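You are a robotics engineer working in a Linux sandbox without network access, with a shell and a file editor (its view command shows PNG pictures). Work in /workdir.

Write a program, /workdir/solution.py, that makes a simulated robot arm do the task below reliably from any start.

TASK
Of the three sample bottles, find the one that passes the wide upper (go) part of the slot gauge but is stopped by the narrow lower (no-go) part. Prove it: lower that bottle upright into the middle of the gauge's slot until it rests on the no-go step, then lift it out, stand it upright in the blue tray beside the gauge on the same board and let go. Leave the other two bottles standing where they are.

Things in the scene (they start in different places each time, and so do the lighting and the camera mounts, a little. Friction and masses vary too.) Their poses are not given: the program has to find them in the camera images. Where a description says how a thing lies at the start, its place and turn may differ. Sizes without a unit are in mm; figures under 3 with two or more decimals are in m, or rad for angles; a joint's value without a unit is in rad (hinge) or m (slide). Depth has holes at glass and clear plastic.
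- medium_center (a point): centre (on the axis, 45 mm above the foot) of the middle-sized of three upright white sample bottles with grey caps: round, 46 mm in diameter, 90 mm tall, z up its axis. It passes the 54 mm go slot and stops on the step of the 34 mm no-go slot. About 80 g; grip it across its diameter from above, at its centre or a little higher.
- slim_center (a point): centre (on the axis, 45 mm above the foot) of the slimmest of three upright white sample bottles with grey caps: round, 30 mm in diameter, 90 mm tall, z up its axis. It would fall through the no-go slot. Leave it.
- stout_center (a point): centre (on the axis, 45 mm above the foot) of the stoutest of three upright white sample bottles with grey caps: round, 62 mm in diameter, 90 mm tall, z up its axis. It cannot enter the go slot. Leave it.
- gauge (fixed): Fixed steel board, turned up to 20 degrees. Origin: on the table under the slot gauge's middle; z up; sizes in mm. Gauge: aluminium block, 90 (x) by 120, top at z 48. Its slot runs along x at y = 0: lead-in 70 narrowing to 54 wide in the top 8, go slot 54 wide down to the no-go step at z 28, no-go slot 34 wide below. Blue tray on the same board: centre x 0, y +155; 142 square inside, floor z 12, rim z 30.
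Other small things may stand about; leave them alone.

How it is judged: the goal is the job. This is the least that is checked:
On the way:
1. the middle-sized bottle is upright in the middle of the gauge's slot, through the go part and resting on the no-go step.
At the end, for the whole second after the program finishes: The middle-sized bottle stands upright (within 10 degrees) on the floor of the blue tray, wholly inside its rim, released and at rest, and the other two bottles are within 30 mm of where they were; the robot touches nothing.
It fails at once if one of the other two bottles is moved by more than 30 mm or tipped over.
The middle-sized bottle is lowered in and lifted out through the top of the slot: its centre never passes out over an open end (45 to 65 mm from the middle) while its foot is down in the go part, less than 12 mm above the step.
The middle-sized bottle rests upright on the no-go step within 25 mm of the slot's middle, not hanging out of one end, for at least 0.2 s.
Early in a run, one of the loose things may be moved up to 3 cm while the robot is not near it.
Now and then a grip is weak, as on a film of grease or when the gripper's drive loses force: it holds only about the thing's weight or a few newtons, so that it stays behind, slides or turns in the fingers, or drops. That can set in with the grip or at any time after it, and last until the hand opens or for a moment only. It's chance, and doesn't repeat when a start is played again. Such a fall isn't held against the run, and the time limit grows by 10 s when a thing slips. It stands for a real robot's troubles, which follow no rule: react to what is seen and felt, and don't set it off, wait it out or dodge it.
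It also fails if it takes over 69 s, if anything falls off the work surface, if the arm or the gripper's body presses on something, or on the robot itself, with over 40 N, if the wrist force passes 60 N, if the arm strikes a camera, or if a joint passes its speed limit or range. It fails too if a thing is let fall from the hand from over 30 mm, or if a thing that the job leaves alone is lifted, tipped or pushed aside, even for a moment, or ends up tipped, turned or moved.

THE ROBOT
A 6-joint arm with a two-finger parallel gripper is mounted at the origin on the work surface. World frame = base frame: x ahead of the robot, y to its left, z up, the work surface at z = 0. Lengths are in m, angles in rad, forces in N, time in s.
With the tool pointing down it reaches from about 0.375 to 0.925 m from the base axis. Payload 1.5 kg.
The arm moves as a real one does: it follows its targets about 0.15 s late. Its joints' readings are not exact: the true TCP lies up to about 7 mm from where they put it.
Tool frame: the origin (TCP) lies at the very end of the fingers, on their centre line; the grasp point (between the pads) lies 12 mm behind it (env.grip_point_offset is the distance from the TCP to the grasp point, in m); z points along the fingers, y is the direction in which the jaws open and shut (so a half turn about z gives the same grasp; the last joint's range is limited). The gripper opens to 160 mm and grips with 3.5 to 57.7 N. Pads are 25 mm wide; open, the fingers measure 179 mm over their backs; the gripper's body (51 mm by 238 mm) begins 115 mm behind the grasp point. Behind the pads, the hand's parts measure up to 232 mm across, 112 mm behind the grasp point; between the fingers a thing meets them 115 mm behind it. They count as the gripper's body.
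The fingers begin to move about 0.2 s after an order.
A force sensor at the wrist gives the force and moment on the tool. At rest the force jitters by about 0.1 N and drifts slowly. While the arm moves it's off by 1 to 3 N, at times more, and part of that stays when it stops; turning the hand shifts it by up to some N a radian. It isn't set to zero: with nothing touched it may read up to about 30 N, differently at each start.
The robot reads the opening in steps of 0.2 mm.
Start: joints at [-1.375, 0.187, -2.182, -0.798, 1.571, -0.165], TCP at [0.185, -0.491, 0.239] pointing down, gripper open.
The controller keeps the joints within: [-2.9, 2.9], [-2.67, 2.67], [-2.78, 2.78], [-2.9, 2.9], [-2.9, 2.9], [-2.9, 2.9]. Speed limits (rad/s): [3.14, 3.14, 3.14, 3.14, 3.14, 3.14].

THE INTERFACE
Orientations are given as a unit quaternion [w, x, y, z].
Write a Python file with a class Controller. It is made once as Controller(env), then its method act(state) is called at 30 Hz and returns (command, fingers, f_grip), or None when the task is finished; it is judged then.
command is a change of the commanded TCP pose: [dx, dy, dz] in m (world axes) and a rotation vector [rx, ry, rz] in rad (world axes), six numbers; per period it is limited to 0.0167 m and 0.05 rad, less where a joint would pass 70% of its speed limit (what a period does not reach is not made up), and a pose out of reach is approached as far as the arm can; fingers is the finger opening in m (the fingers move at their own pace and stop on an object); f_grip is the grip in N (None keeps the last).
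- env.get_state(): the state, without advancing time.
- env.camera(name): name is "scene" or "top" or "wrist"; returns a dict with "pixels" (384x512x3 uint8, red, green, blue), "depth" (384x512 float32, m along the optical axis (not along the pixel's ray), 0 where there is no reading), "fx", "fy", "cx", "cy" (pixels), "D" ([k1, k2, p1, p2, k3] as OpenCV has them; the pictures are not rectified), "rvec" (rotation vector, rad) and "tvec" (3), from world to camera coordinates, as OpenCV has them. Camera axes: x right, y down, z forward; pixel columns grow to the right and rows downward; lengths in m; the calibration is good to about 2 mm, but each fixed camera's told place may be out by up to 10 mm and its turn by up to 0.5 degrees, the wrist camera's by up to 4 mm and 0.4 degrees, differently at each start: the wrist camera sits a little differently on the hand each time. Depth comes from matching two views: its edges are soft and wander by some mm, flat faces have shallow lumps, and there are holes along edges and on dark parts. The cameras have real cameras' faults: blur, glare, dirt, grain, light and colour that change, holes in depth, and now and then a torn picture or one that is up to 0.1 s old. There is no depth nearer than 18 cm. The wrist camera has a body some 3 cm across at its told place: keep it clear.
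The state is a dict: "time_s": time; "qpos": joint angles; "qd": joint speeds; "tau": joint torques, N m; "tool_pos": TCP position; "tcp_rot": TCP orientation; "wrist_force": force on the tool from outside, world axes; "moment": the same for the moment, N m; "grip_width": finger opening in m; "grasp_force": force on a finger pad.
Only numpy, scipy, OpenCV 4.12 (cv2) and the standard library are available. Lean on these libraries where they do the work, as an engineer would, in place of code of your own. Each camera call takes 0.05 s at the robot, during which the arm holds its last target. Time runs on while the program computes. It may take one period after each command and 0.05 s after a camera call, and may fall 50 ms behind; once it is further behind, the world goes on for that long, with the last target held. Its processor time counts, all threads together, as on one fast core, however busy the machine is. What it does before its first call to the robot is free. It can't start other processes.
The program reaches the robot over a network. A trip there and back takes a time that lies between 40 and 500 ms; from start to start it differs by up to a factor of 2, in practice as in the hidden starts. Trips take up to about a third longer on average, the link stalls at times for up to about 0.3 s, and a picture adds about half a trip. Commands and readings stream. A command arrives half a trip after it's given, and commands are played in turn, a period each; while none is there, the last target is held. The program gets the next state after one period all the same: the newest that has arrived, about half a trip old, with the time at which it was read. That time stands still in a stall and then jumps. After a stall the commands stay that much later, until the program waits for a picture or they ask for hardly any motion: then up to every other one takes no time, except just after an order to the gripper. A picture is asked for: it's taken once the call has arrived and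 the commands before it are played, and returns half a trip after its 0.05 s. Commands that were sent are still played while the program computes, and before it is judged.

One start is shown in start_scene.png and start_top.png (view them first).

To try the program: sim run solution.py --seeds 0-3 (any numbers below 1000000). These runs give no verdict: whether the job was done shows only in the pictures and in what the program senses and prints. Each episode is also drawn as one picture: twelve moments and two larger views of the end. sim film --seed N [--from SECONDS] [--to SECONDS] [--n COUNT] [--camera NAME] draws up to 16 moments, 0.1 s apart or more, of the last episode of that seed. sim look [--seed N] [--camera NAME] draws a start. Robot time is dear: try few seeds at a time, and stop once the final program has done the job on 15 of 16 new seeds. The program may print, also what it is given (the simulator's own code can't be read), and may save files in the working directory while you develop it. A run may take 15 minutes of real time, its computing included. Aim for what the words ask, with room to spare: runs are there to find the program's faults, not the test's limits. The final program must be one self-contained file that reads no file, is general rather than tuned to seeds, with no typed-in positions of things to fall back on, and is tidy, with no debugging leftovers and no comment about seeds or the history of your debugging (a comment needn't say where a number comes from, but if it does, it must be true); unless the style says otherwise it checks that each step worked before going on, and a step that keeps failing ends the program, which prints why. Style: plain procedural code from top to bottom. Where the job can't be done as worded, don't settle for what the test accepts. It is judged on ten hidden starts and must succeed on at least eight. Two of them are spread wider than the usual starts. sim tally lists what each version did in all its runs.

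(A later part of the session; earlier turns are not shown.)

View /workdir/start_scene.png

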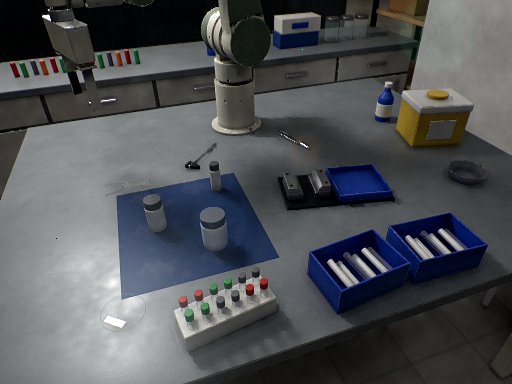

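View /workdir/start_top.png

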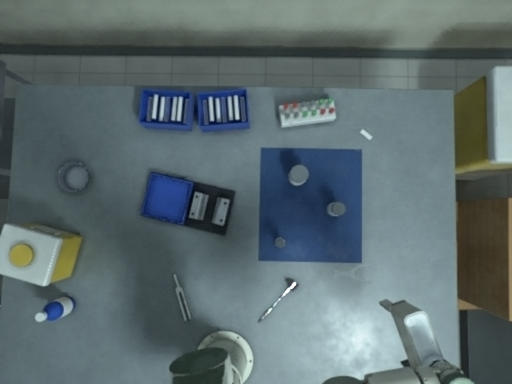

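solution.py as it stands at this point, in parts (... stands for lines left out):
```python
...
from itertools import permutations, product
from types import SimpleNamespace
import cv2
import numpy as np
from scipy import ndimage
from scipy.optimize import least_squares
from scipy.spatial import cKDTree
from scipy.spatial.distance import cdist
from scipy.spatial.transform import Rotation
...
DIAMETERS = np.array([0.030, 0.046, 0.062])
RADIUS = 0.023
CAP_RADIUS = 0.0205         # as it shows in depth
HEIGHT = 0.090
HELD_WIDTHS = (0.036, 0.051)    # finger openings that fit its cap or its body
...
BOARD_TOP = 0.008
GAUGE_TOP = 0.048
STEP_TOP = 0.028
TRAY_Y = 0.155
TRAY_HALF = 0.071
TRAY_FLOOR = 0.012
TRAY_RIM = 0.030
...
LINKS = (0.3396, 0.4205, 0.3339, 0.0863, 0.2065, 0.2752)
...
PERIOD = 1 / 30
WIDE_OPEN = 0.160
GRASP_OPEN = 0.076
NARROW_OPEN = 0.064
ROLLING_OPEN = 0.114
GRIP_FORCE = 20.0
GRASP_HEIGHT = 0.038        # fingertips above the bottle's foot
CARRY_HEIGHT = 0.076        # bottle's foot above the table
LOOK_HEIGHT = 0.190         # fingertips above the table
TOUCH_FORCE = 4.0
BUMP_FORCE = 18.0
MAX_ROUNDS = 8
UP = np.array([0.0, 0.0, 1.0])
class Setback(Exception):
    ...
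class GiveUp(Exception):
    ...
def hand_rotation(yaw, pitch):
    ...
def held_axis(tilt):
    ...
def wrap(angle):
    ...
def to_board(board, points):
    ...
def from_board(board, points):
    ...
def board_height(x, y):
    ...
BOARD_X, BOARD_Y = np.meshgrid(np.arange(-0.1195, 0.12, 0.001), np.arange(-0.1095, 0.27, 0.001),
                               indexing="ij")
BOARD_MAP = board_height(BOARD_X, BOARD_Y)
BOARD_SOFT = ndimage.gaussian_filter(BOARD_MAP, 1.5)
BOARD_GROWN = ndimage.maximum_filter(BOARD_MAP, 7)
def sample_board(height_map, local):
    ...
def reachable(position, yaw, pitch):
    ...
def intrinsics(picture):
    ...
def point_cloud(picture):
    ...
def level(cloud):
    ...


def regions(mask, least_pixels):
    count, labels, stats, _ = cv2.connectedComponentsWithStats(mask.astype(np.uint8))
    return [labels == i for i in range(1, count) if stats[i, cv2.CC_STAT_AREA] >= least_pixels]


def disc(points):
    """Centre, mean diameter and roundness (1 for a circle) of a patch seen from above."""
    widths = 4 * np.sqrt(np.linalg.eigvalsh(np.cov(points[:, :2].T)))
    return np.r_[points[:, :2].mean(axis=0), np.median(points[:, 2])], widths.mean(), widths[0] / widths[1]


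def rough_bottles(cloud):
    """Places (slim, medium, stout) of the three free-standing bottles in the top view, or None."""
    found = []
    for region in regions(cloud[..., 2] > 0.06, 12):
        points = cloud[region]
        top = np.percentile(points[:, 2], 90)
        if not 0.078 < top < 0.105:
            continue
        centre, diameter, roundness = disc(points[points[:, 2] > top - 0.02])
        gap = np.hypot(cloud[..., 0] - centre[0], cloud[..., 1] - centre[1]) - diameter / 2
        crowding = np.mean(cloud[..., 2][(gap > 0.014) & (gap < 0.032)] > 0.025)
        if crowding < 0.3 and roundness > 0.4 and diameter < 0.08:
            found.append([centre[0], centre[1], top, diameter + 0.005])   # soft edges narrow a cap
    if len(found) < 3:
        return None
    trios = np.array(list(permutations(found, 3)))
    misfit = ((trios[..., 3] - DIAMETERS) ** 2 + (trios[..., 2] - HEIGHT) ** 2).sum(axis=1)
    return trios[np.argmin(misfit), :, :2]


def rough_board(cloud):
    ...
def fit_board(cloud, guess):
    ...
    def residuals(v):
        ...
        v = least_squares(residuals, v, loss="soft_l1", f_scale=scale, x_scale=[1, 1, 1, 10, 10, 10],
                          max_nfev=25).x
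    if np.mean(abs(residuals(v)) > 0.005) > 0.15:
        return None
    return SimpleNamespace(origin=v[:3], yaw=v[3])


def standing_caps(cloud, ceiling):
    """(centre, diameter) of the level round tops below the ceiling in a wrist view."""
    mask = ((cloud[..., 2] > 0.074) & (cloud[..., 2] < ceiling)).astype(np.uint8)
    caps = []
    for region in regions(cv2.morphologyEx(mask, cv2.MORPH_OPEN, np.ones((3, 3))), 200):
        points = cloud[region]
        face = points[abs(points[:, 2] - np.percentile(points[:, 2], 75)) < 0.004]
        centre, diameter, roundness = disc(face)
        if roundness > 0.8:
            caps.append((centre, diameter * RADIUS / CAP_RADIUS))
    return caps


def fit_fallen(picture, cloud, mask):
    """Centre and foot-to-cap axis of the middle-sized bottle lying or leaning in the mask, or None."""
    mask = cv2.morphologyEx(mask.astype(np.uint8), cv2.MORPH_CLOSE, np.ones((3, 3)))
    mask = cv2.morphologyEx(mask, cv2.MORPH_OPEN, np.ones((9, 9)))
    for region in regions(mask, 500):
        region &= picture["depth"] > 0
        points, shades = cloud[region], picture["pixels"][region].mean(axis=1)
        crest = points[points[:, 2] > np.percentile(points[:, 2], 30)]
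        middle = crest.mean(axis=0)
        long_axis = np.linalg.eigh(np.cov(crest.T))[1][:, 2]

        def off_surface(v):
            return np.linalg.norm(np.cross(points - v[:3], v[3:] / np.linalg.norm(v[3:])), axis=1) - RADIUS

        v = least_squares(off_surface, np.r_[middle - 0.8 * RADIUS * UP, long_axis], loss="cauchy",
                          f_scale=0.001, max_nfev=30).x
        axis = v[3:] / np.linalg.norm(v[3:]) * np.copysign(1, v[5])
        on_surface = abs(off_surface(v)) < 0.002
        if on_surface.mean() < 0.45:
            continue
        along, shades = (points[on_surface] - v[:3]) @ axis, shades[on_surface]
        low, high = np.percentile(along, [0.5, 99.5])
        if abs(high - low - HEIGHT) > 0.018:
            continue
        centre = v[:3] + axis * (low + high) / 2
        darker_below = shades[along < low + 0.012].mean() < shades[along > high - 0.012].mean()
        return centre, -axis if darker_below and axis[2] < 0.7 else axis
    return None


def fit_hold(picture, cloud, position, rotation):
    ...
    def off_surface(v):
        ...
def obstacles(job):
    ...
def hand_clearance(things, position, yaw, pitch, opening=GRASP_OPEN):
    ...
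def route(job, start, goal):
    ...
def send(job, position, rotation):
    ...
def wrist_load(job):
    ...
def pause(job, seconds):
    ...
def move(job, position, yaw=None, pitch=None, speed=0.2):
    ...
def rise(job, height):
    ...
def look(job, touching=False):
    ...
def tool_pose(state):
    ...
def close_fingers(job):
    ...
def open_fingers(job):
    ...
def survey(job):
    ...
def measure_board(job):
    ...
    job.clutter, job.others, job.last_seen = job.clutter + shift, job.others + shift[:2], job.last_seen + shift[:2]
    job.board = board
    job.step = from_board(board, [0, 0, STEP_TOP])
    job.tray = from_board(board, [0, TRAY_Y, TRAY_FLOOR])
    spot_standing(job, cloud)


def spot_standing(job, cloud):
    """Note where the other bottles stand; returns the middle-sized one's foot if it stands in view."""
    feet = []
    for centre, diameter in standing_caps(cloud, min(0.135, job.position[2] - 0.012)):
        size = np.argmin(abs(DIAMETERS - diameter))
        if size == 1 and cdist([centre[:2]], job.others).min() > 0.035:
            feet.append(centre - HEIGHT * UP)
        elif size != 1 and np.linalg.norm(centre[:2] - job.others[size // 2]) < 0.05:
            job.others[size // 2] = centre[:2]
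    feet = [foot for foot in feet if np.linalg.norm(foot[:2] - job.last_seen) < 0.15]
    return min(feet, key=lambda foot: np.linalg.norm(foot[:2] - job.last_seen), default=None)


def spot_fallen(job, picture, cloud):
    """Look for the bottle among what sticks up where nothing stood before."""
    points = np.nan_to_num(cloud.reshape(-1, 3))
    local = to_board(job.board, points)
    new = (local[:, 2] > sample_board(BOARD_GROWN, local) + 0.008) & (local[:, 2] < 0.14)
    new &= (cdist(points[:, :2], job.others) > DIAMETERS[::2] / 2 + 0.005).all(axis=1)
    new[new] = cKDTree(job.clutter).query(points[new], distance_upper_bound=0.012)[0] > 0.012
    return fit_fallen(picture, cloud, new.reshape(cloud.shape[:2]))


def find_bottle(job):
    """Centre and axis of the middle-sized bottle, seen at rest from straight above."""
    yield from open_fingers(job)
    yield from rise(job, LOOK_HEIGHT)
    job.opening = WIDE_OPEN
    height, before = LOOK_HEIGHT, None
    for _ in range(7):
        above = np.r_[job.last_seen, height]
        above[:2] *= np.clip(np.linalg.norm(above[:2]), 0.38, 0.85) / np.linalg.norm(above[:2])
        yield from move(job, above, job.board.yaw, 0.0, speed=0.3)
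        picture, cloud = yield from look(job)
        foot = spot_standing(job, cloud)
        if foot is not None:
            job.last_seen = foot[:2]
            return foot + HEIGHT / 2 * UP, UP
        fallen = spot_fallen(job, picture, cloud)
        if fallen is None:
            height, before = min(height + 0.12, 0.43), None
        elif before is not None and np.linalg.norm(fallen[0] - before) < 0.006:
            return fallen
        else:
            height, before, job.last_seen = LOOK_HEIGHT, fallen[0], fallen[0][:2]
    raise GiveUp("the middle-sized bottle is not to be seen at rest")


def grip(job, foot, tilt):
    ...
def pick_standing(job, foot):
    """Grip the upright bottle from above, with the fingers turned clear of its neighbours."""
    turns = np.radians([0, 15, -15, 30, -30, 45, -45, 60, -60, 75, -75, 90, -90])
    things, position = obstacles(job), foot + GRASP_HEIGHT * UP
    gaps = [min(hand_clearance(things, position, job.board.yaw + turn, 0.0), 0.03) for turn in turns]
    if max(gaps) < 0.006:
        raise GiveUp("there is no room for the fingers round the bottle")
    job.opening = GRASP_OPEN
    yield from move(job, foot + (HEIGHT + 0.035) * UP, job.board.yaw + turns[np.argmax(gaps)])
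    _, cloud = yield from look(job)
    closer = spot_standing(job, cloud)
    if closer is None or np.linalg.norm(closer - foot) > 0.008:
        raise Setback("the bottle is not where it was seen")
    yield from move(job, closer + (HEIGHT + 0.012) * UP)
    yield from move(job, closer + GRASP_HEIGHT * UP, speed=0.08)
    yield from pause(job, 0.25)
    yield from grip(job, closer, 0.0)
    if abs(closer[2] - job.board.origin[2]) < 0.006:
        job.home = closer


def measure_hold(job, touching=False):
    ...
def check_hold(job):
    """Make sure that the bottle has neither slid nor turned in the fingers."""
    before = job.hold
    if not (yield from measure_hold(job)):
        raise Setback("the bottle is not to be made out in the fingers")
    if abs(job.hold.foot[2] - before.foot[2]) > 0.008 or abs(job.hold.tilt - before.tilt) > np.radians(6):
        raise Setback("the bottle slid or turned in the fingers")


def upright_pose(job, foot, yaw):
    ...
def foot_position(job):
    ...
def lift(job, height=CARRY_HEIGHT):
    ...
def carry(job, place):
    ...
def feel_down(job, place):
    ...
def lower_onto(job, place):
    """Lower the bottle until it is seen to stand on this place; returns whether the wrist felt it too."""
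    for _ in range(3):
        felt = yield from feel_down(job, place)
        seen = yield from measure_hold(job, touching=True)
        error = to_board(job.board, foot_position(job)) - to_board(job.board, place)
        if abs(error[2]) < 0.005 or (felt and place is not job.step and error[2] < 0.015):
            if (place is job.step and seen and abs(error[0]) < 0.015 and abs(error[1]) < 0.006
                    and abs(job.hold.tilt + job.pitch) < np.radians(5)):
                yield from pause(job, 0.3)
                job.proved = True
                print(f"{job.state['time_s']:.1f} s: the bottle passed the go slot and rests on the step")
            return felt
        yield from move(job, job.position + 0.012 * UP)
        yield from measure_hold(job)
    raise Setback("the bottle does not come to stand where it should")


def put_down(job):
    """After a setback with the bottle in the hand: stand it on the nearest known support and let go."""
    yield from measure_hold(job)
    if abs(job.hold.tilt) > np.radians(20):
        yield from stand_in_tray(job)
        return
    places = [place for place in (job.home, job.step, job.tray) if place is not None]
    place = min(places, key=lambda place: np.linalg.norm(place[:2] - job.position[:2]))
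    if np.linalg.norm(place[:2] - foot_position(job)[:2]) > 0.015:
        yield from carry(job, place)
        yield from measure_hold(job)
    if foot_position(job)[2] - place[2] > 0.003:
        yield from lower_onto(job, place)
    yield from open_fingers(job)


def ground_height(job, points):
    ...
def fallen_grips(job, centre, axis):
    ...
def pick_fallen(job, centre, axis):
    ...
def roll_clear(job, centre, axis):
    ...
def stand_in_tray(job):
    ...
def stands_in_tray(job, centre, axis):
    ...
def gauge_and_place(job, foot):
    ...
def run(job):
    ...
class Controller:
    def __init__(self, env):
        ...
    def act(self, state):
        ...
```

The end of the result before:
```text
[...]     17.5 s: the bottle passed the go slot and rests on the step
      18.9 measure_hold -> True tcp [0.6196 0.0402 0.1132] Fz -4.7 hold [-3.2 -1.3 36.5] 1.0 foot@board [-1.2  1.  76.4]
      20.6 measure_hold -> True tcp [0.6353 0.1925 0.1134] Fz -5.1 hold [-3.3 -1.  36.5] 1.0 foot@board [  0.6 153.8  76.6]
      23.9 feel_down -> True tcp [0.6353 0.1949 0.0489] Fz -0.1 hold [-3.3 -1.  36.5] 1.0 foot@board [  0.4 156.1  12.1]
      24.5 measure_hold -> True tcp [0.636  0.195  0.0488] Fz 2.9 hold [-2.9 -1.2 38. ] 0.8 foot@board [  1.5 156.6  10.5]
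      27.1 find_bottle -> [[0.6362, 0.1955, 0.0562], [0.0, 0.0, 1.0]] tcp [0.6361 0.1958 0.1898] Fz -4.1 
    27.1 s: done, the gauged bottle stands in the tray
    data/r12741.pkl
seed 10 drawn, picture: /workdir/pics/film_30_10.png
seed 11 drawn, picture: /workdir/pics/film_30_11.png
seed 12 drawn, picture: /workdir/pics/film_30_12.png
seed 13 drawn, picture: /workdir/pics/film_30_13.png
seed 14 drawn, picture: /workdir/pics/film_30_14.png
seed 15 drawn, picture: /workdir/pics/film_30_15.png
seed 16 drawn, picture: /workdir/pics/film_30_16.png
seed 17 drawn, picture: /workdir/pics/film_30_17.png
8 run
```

```bash
cd /workdir; python3 - <<'E'
s=open("solution.py").read()
def rep(a,b):
    global s
    assert s.count(a)==1,a
    s=s.replace(a,b)
def between(a,b,new):
    global s
    s=s[:s.index(a)]+new+s[s.index(b):]
between("def disc(","def rough_bottles",'''def disc(points):
    """Centre, normal, mean diameter and roundness (1 for a circle) of a flat patch."""
    variances, directions = np.linalg.eigh(np.cov(points.T))
    widths = 4 * np.sqrt(variances[-2:])
    normal = directions[:, 0] * np.sign(directions[-1, 0])
    return points.mean(axis=0), normal, widths.mean(), widths[0] / widths[1]


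''')
rep("centre, diameter, roundness = disc(points[points[:, 2] > top - 0.02])","centre, _, diameter, roundness = disc(points[points[:, 2] > top - 0.02] * [1, 1, 0])")
between("def standing_caps","def fit_fallen",'''def standing_caps(cloud, ceiling):
    """(centre, normal, bottle diameter) of the flat round tops below the ceiling in a wrist view."""
    mask = ((cloud[..., 2] > 0.072) & (cloud[..., 2] < ceiling)).astype(np.uint8)
    random, caps = np.random.default_rng(0), []
    for region in regions(cv2.morphologyEx(mask, cv2.MORPH_OPEN, np.ones((3, 3))), 200):
        points = cloud[region]
        a, b, c = random.choice(points, (3, 100))
        normals = np.cross(b - a, c - a)
        normals /= np.linalg.norm(normals, axis=1, keepdims=True) + 1e-12
        near_plane = abs(points @ normals.T - (a * normals).sum(axis=1)) < 0.002
        face = points[near_plane[:, np.argmax(near_plane.sum(axis=0) * (abs(normals[:, 2]) > 0.8))]]
        if len(face) < 150:
            continue
        centre, normal, _, _ = disc(face)
        centre, normal, diameter, roundness = disc(points[abs((points - centre) @ normal) < 0.003])
        if roundness > 0.8 and normal[2] > 0.8:
            caps.append((centre, UP if normal[2] > 0.992 else normal, diameter * RADIUS / CAP_RADIUS))
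    return caps


''')
between("def spot_standing","def spot_fallen",'''def spot_standing(job, cloud):
    """Note where the other bottles stand; returns the middle-sized one's centre and axis if it stands in view."""
    bottle, nearest = None, 0.15
    for cap, axis, diameter in standing_caps(cloud, min(0.15, job.position[2] - 0.012)):
        size, distance = np.argmin(abs(DIAMETERS - diameter)), np.linalg.norm(cap[:2] - job.last_seen)
        if size == 1 and distance < nearest and cdist([cap[:2]], job.others).min() > 0.035:
            bottle, nearest = (cap - HEIGHT / 2 * axis, axis), distance
        elif size != 1 and np.linalg.norm(cap[:2] - job.others[size // 2]) < 0.05:
            job.others[size // 2] = cap[:2]
    return bottle


''')
rep('''        foot = spot_standing(job, cloud)
        if foot is not None:
            job.last_seen = foot[:2]
            return foot + HEIGHT / 2 * UP, UP
''','''        standing = spot_standing(job, cloud)
        if standing is not None:
            job.last_seen = standing[0][:2]
            return standing
''')
rep('''    closer = spot_standing(job, cloud)
    if closer is None or np.linalg.norm(closer - foot) > 0.008:
        raise Setback("the bottle is not where it was seen")
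    yield from move(job, closer + (HEIGHT + 0.012) * UP)
    yield from move(job, closer + GRASP_HEIGHT * UP, speed=0.08)
    yield from pause(job, 0.25)
    yield from grip(job, closer, 0.0)
    if abs(closer[2] - job.board.origin[2]) < 0.006:
        job.home = closer
''','''    standing = spot_standing(job, cloud)
    if standing is None or np.linalg.norm(standing[0] - HEIGHT / 2 * UP - foot) > 0.010:
        raise Setback("the bottle is not where it was seen")
    foot = standing[0] - HEIGHT / 2 * UP
    yield from move(job, foot + (HEIGHT + 0.012) * UP)
    yield from move(job, foot + GRASP_HEIGHT * UP, speed=0.08)
    yield from pause(job, 0.25)
    yield from grip(job, foot, 0.0)
    if job.home is None:
        job.home = foot
''')
rep('''    yield from measure_hold(job)
    if abs(job.hold.tilt) > np''','''    yield from measure_hold(job, touching=True)
    if abs(job.hold.tilt) > np''')
rep("(place for place in x)","") if 0 else None
rep('''    places = [place for place in (job.home, job.step, job.tray) if place is not None]
    place = min(places, key=''','''    place = min((job.home, job.step, job.tray), key=''')
open("solution.py","w").write(s)
E
cat > t3.py <<'E'
import pickle,glob,time
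from solution import *
np.set_printoptions(precision=4,suppress=True,linewidth=170)
D=[];T=[]
for f in sorted(glob.glob("data/r*.pkl")):
    log,pics,j=pickle.load(open(f,"rb")); W=level(point_cloud(pics[0])); b=rough_bottles(W); o=[]
    for c in pics[1:]:
        if c["st"]["grip_width"]>.06:
            t=time.time(); r=standing_caps(point_cloud(c),min(.15,c["st"]["tool_pos"][2]-.012)); T.append(time.time()-t)
            o.append(" ".join("%.0f%s"%(d*1000,"" if n is UP else "T") for _,n,d in r))
    print(f,b[1],"|".join(o))
print(max(T))
E
python3 t3.py
cat > drop.txt <<'E'

def _inject(s,st,r):
    j=s.job
    if j.hold is not None and not hasattr(s,"k") and j.proved==PROVED:
        l=to_board(j.board,j.position)
        if l[1]>Y and l[2]>.1: s.k=0; print("DROP at",l.round(3),st["time_s"])
    if hasattr(s,"k") and s.k<6:
        s.k+=1; return r[0],.052,r[2]
    return r
E
i=0; for cfg in "False -0.2" "False -0.07" "True 0.045" "True 0.10"; do set -- $cfg; (cat solution.py wrap.txt drop.txt; echo "PROVED=$1; Y=$2") > dev$i.py; sim run dev$i.py --seeds $((i*2+10)) | grep -v -e open_fingers -e measure_board| cut -c1-150 > o$i.txt; i=$((i+1)); done; cat o[0-3].txt
```

```text
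data/r11370.pkl [ 0.5733 -0.3073] |64 46 27|47|||46|47|46
data/r12741.pkl [ 0.4253 -0.1854] |28 45|29 46|45
data/r1466.pkl [ 0.5141 -0.2641] |64 46 28|64 47|46
data/r2252.pkl [ 0.4485 -0.1533] |63 46|63 46|46
data/r2253.pkl [ 0.4059 -0.1534] |46|47||
data/r2395.pkl [ 0.6999 -0.1662] |46|46|46
data/r3237.pkl [ 0.575  -0.3505] 28|45 64|47|46
data/r375.pkl [ 0.5364 -0.2889] |29 46 65|29 47|46
data/r3916.pkl [ 0.5625 -0.2962] |65 46 28|47 29|46
data/r4578.pkl [ 0.6761 -0.2089] |45|47|64|65|45|47|46
data/r5028.pkl [ 0.4258 -0.1605] 29|46|47|46|47|46
data/r5544.pkl [ 0.4828 -0.3345] 65|46 26|46 29|46
data/r6264.pkl [ 0.5815 -0.3187] 29|29 46|46|46
data/r7586.pkl [ 0.4337 -0.1828] 44|45|47|46
0.022124290466308594
seed 10: ran (38.08 s, 0.36 s of it while the program computed)
  peaks (forces smoothed over 0.04 s; joint_speed as a share of its limit): {'wrist_N': 21.57, 'joint_speed': 0.31}
  printed:
      5.8 find_bottle -> [[0.579, -0.3748, 0.0386], [0.0, 0.0, 1.0]] tcp [ 0.5694 -0.3505  0.1897] Fz 9.8 
      9.6 grip -> None tcp [ 0.5789 -0.375   0.0309] Fz 10.7 hold [ 0. -0. 38.] 0.0 foot@board [  91.6 -354.    -2. ]
      11.1 measure_hold -> True tcp [ 0.578  -0.3745  0.1069] Fz 9.3 hold [-2.5 -3.8 35.5] 0.4 foot@board [  88.1 -349.9   76.4]
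    DROP at [ 0.169 -0.195  0.112] 12.0
    12.6 s: the grip lost its force
    13.0 s: the bottle slipped out of the fingers
      15.7 find_bottle -> [[0.7128, -0.2136, 0.0382], [0.0, 0.0, 1.0]] tcp [ 0.725  -0.2002  0.1907] Fz 9.7 
      19.5 grip -> None tcp [ 0.7124 -0.213   0.0311] Fz 11.0 hold [ 0. -0. 38.] 0.0 foot@board [ 182.9 -164.9   -1.8]
      20.9 measure_hold -> True tcp [ 0.7115 -0.2127  0.1073] Fz 8.9 hold [-3.2 -3.5 36.5] 1.0 foot@board [ 178.7 -161.4   75.9]
      23.3 measure_hold -> True tcp [ 0.5769 -0.0141  0.1086] Fz 9.4 hold [-1.8 -3.4 36.5] 0.3 foot@board [ 2.3 -0.5 77.2]
      26.1 feel_down -> True tcp [ 0.5751 -0.0127  0.0604] Fz 16.0 hold [-1.8 -3.4 36.5] 0.3 foot@board [ 0.2  0.4 29. ]
      26.8 measure_hold -> True tcp [ 0.5758 -0.0129  0.0603] Fz 17.7 hold [-3.5 -3.8 35.5] 1.6 foot@board [-0.7  0.8 29.9]
    27.1 s: the bottle passed the go slot and rests on the step
      28.6 measure_hold -> True tcp [ 0.5743 -0.0126  0.1058] Fz 9.1 hold [-3.5 -3.5 36.5] 1.4 foot@board [-2.5  0.4 74.3]
      30.3 measure_hold -> True tcp [0.6136 0.136  0.1079] Fz 9.1 hold [-3.6 -3.5 36. ] 1.3 foot@board [  0.4 154.   77. ]
      33.3 feel_down -> True tcp [0.6139 0.138  0.0442] Fz 16.9 hold [-3.6 -3.5 36. ] 1.3 foot@board [  0.2 156.   13.3]
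      34.0 measure_hold -> True tcp [0.6144 0.1379 0.0442] Fz 20.1 hold [-4.1 -3.6 35.5] 2.0 foot@board [  0.3 156.2  13.8]
      36.6 find_bottle -> [[0.614, 0.1412, 0.0511], [0.0, 0.0, 1.0]] tcp [0.6146 0.1387 0.1898] Fz 9.9 
    36.6 s: done, the gauged bottle stands in the tray
    data/r3237.pkl
seed 10 drawn, picture: /workdir/pics/film_31_10.png
1 run
seed 12: ran (41.22 s, 0.36 s of it while the program computed)
  peaks (forces smoothed over 0.04 s; joint_speed as a share of its limit): {'wrist_N': 22.25, 'joint_speed': 0.38}
  printed:
      6.5 find_bottle -> [[0.5535, -0.2955, 0.0422], [0.0, 0.0, 1.0]] tcp [ 0.5616 -0.308   0.1899] Fz -3.4 
      10.6 grip -> None tcp [ 0.5541 -0.2952  0.0353] Fz -1.8 hold [-0. -0. 38.] 0.0 foot@board [ 178.6 -400.9   -0.9]
      12.3 measure_hold -> True tcp [ 0.5536 -0.2947  0.1111] Fz -4.2 hold [-2.5 -1.5 36. ] 0.5 foot@board [ 175.4 -399.1   76.8]
    DROP at [ 0.121 -0.07   0.112] 14.425
    15.1 s: the grip lost its force
    15.3 s: the bottle slipped out of the fingers
      18.4 find_bottle -> [[0.5581, 0.0529, 0.0428], [0.0, 0.0, 1.0]] tcp [0.5273 0.0798 0.1906] Fz -2.9 
      22.4 grip -> None tcp [0.558  0.0517 0.0359] Fz -1.2 hold [-0. -0. 38.] 0.0 foot@board [107.1 -61.6  -0.4]
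      24.1 measure_hold -> True tcp [0.5573 0.0521 0.1111] Fz -4.3 hold [-2.5 -1.4 37. ] 0.3 foot@board [103.8 -59.9  75.9]
      25.9 measure_hold -> True tcp [0.4697 0.1327 0.112 ] Fz -3.9 hold [-2.5 -1.4 35. ] 0.6 foot@board [ 0.8 -0.2 78.7]
      28.4 feel_down -> True tcp [0.469  0.1334 0.0644] Fz 2.2 hold [-2.5 -1.4 35. ] 0.6 foot@board [ 0.   0.3 31.1]
      29.5 measure_hold -> True tcp [0.4695 0.1333 0.0642] Fz 2.2 hold [-3.9 -1.3 36.5] 1.8 foot@board [-0.8  0.2 29.4]
    29.8 s: the bottle passed the go slot and rests on the step
      31.2 measure_hold -> True tcp [0.468  0.1334 0.1101] Fz -4.1 hold [-4.6 -1.5 35.5] 1.7 foot@board [-3.2  0.3 76.3]
      33.1 measure_hold -> True tcp [0.5052 0.2832 0.1103] Fz -4.1 hold [-4.2 -1.  35. ] 1.4 foot@board [  1.1 154.1  77. ]
      35.9 feel_down -> True tcp [0.5044 0.285  0.0479] Fz 1.8 hold [-4.2 -1.  35. ] 1.4 foot@board [ -0.  155.6  14.6]
      36.7 measure_hold -> True tcp [0.5052 0.2853 0.0478] Fz 3.9 hold [-3.9 -1.4 37. ] 1.5 foot@board [  1.1 156.6  12.5]
      39.7 find_bottle -> [[0.5039, 0.2869, 0.0546], [0.0, 0.0, 1.0]] tcp [0.5055 0.2858 0.1899] Fz -2.9 
    39.7 s: done, the gauged bottle stands in the tray
    data/r3916.pkl
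seed 12 drawn, picture: /workdir/pics/film_32_12.png
1 run
seed 14: ran (46.27 s, 0.5 s of it while the program computed)
  peaks (forces smoothed over 0.04 s; joint_speed as a share of its limit): {'wrist_N': 17.29, 'joint_speed': 0.44}
  printed:
      5.7 find_bottle -> [[0.6004, -0.3353, 0.0429], [0.0, 0.0, 1.0]] tcp [ 0.5765 -0.3299  0.1899] Fz -3.0 
      9.7 grip -> None tcp [ 0.6011 -0.335   0.0349] Fz -1.8 hold [ 0. -0. 38.] 0.0 foot@board [ -60.1 -296.8   -2.7]
      11.2 measure_hold -> True tcp [ 0.6006 -0.3345  0.1118] Fz -4.1 hold [-2.5 -0.5 38. ] 0.2 foot@board [ -63.1 -295.5   74.2]
      14.1 measure_hold -> True tcp [ 0.5853 -0.0337  0.1145] Fz -3.8 hold [-2.  -0.1 36. ] -0.2 foot@board [ 0.6 -1.6 78.9]
      17.3 feel_down -> True tcp [ 0.5848 -0.0315  0.0636] Fz 1.9 hold [-2.  -0.1 36. ] -0.2 foot@board [ 0.7  0.7 28. ]
      18.1 measure_hold -> True tcp [ 0.5857 -0.0313  0.0635] Fz 1.5 hold [-3.3 -0.1 36.5] 1.1 foot@board [ 0.4  0.7 27.3]
    18.4 s: the bottle passed the go slot and rests on the step
      19.8 measure_hold -> True tcp [ 0.584  -0.0316  0.1115] Fz -4.1 hold [-4.3 -0.6 36.5] 1.3 foot@board [-2.5  1.4 75.4]
    DROP at [0.003 0.045 0.112] 20.15
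    20.7 s: the grip lost its force
    21.7 s: the bottle slipped out of the fingers
      25.6 find_bottle -> [[0.5467, 0.0919, 0.0334], [-0.2612, 0.9651, -0.0163]] tcp [0.5473 0.0914 0.1902] Fz -2.9 
      31.8 grip -> None tcp [0.5461 0.0961 0.0292] Fz -2.1 hold [38.5  0.  30.9] -45.5 foot@board [-1.6 85.  35.4]
      40.1 feel_down -> True tcp [0.5418 0.1223 0.0577] Fz 2.6 hold [38.5  0.  30.9] -45.5 foot@board [  1.  155.5   9. ]
      44.7 find_bottle -> [[0.5459, 0.1186, 0.0558], [0.0, 0.0, 1.0]] tcp [0.5428 0.1232 0.1905] Fz -3.0 
    44.7 s: done, the gauged bottle stands in the tray
    data/r6264.pkl
seed 14 drawn, picture: /workdir/pics/film_33_14.png
1 run
seed 16: ran (43.43 s, 0.59 s of it while the program computed)
  peaks (forces smoothed over 0.04 s; joint_speed as a share of its limit): {'wrist_N': 18.97, 'joint_speed': 0.57}
  printed:
      5.5 find_bottle -> [[0.4808, -0.3465, 0.0426], [0.0, 0.0, 1.0]] tcp [ 0.4834 -0.3312  0.1899] Fz 6.3 
      9.3 grip -> None tcp [ 0.4812 -0.346   0.0356] Fz 7.7 hold [ 0. -0. 38.] 0.0 foot@board [  21.6 -363.5   -0.7]
      10.7 measure_hold -> True tcp [ 0.4805 -0.3454  0.111 ] Fz 5.4 hold [-2.8 -2.2 36. ] 0.7 foot@board [  17.9 -360.7   76.6]
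      15.5 measure_hold -> True tcp [0.4988 0.0145 0.1111] Fz 5.3 hold [-2.6 -1.7 36.5] 0.4 foot@board [ 0.4 -1.4 76.2]
      18.3 feel_down -> True tcp [0.4993 0.0162 0.0643] Fz 12.8 hold [-2.6 -1.7 36.5] 0.4 foot@board [ 0.8  0.5 29.4]
      19.1 measure_hold -> True tcp [0.4999 0.0162 0.0641] Fz 9.4 hold [-3.2 -1.7 36. ] 1.3 foot@board [ 0.8  0.5 29.7]
    19.4 s: the bottle passed the go slot and rests on the step
      20.6 measure_hold -> True tcp [0.4981 0.0163 0.1097] Fz 5.5 hold [-4.2 -1.6 38.5] 1.3 foot@board [-2.1  0.3 72.9]
    DROP at [0.003 0.102 0.114] 21.5083
    22.0 s: the grip lost its force
    22.3 s: the bottle slipped out of the fingers
      26.3 find_bottle -> [[0.4891, 0.2173, 0.0408], [-0.7918, 0.5789, 0.1947]] tcp [0.4887 0.217  0.1903] Fz 6.3 
      31.1 grip -> None tcp [0.4852 0.2196 0.0358] Fz 6.7 hold [40.9  0.  25.7] -52.0 foot@board [ 10.3 175.4  32.9]
      38.3 feel_down -> True tcp [0.5083 0.1747 0.0591] Fz 11.1 hold [40.9  0.  25.7] -52.0 foot@board [  0.9 155.4  12.7]
      42.0 find_bottle -> [[0.5141, 0.1718, 0.0549], [0.0, 0.0, 1.0]] tcp [0.5096 0.1749 0.1918] Fz 6.1 
    42.0 s: done, the gauged bottle stands in the tray
    data/r5544.pkl
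seed 16 drawn, picture: /workdir/pics/film_34_16.png
1 run
```

View /workdir/pics/film_33_14.png

```bash
cd /workdir; sed -i 's/(from_board(job.board,\[.02,.125,.012\]),job.board.yaw+.15,-.55)/(from_board(job.board,[-.04,.198,.014]),job.board.yaw,.55)/; s/job.opening=.08/job.opening=.07/' tip.txt; (cat solution.py wrap.txt tip.txt; echo "MODE=2") > dev2.py; sim run dev2.py --seeds 0 | grep -v -e open_fingers -e measure_board| cut -c1-150
```

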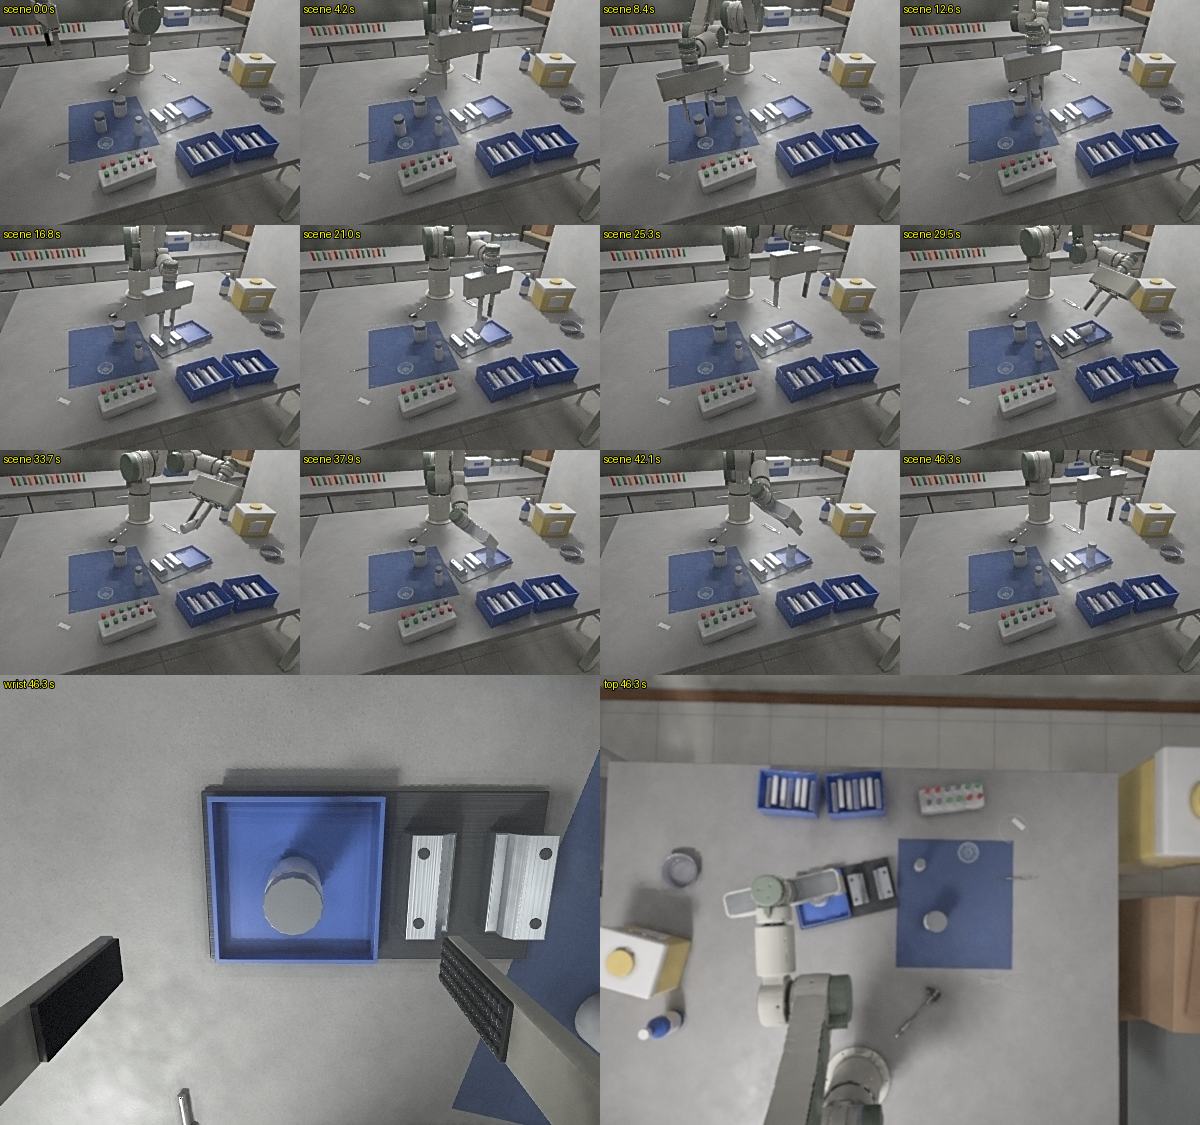

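```text
seed 0: ran (62.83 s, 0.68 s of it while the program computed)
  peaks (forces smoothed over 0.04 s; joint_speed as a share of its limit): {'wrist_N': 14.9, 'joint_speed': 0.61}
  printed:
      5.4 find_bottle -> [[0.4163, -0.1804, 0.0424], [0.0, 0.0, 1.0]] tcp [ 0.4096 -0.1663  0.1903] Fz -16.1 
      9.0 grip -> None tcp [ 0.4165 -0.1804  0.0359] Fz -13.3 hold [ 0. -0. 38.] 0.0 foot@board [ -75.6 -218.3    0.9]
    TIP 2
    14.9 s: TIPPED
      18.6 find_bottle -> [[0.6455, 0.1777, 0.0303], [0.9272, -0.3738, -0.0245]] tcp [0.6443 0.1786 0.1888] Fz -16.1 
      26.4 find_bottle -> [[0.6342, 0.1509, 0.0305], [0.9299, -0.3672, -0.0236]] tcp [0.6341 0.1507 0.1903] Fz -16.4 
      31.3 grip -> None tcp [0.6381 0.1495 0.0256] Fz -14.1 hold [-38.6   0.   30.7] 45.7 foot@board [-22.5 168.   34.7]
      38.8 feel_down -> True tcp [0.6127 0.1438 0.0572] Fz -12.6 hold [-38.6   0.   30.7] 45.7 foot@board [-1.000e-01  1.541e+02  1.100e+01]
      42.1 find_bottle -> [[0.6097, 0.1474, 0.0533], [0.0, 0.0, 1.0]] tcp [0.6099 0.1433 0.1873] Fz -16.5 
      45.8 grip -> None tcp [0.6099 0.1478 0.0461] Fz -12.7 hold [ 0. -0. 38.] 0.0 foot@board [  0.2 155.   11.1]
      47.1 measure_hold -> True tcp [0.6093 0.1478 0.1095] Fz -16.9 hold [-2.4 -0.1 35.5] 0.3 foot@board [ -2.7 154.9  77. ]
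      48.9 measure_hold -> True tcp [0.562  0.0012 0.1094] Fz -16.9 hold [-1.7 -0.4 35. ] 0.1 foot@board [ 1.1  1.3 77.4]
      51.4 feel_down -> True tcp [ 0.5611 -0.0006  0.0626] Fz -8.9 hold [-1.7 -0.4 35. ] 0.1 foot@board [ 0.9 -0.7 30.6]
      52.1 measure_hold -> True tcp [ 0.5617 -0.0008  0.0625] Fz -11.0 hold [-2.9 -0.4 34.5] 0.9 foot@board [ 0.3 -0.8 31. ]
    52.4 s: the bottle passed the go slot and rests on the step
      53.6 measure_hold -> True tcp [ 5.600e-01 -3.000e-04  1.068e-01] Fz -17.3 hold [-3.3 -0.2 35.5] 0.8 foot@board [-2.  -1.1 74.3]
      55.4 measure_hold -> True tcp [0.613  0.1458 0.1091] Fz -17.0 hold [-3.6 -0.1 36. ] 1.3 foot@board [  0.3 154.3  76.1]
      58.2 feel_down -> True tcp [0.6134 0.1475 0.0462] Fz -11.4 hold [-3.6 -0.1 36. ] 1.3 foot@board [1.00e-01 1.56e+02 1.32e+01]
      58.9 measure_hold -> True tcp [0.6142 0.1476 0.0462] Fz -9.5 hold [-3.4 -0.1 36.5] 1.2 foot@board [  1.2 156.4  12.7]
      61.4 find_bottle -> [[0.6132, 0.1478, 0.0532], [0.0, 0.0, 1.0]] tcp [0.6142 0.1484 0.1898] Fz -16.0 
    61.4 s: done, the gauged bottle stands in the tray
    data/r5028.pkl
seed 0 drawn, picture: /workdir/pics/film_35_0.png
1 run
```

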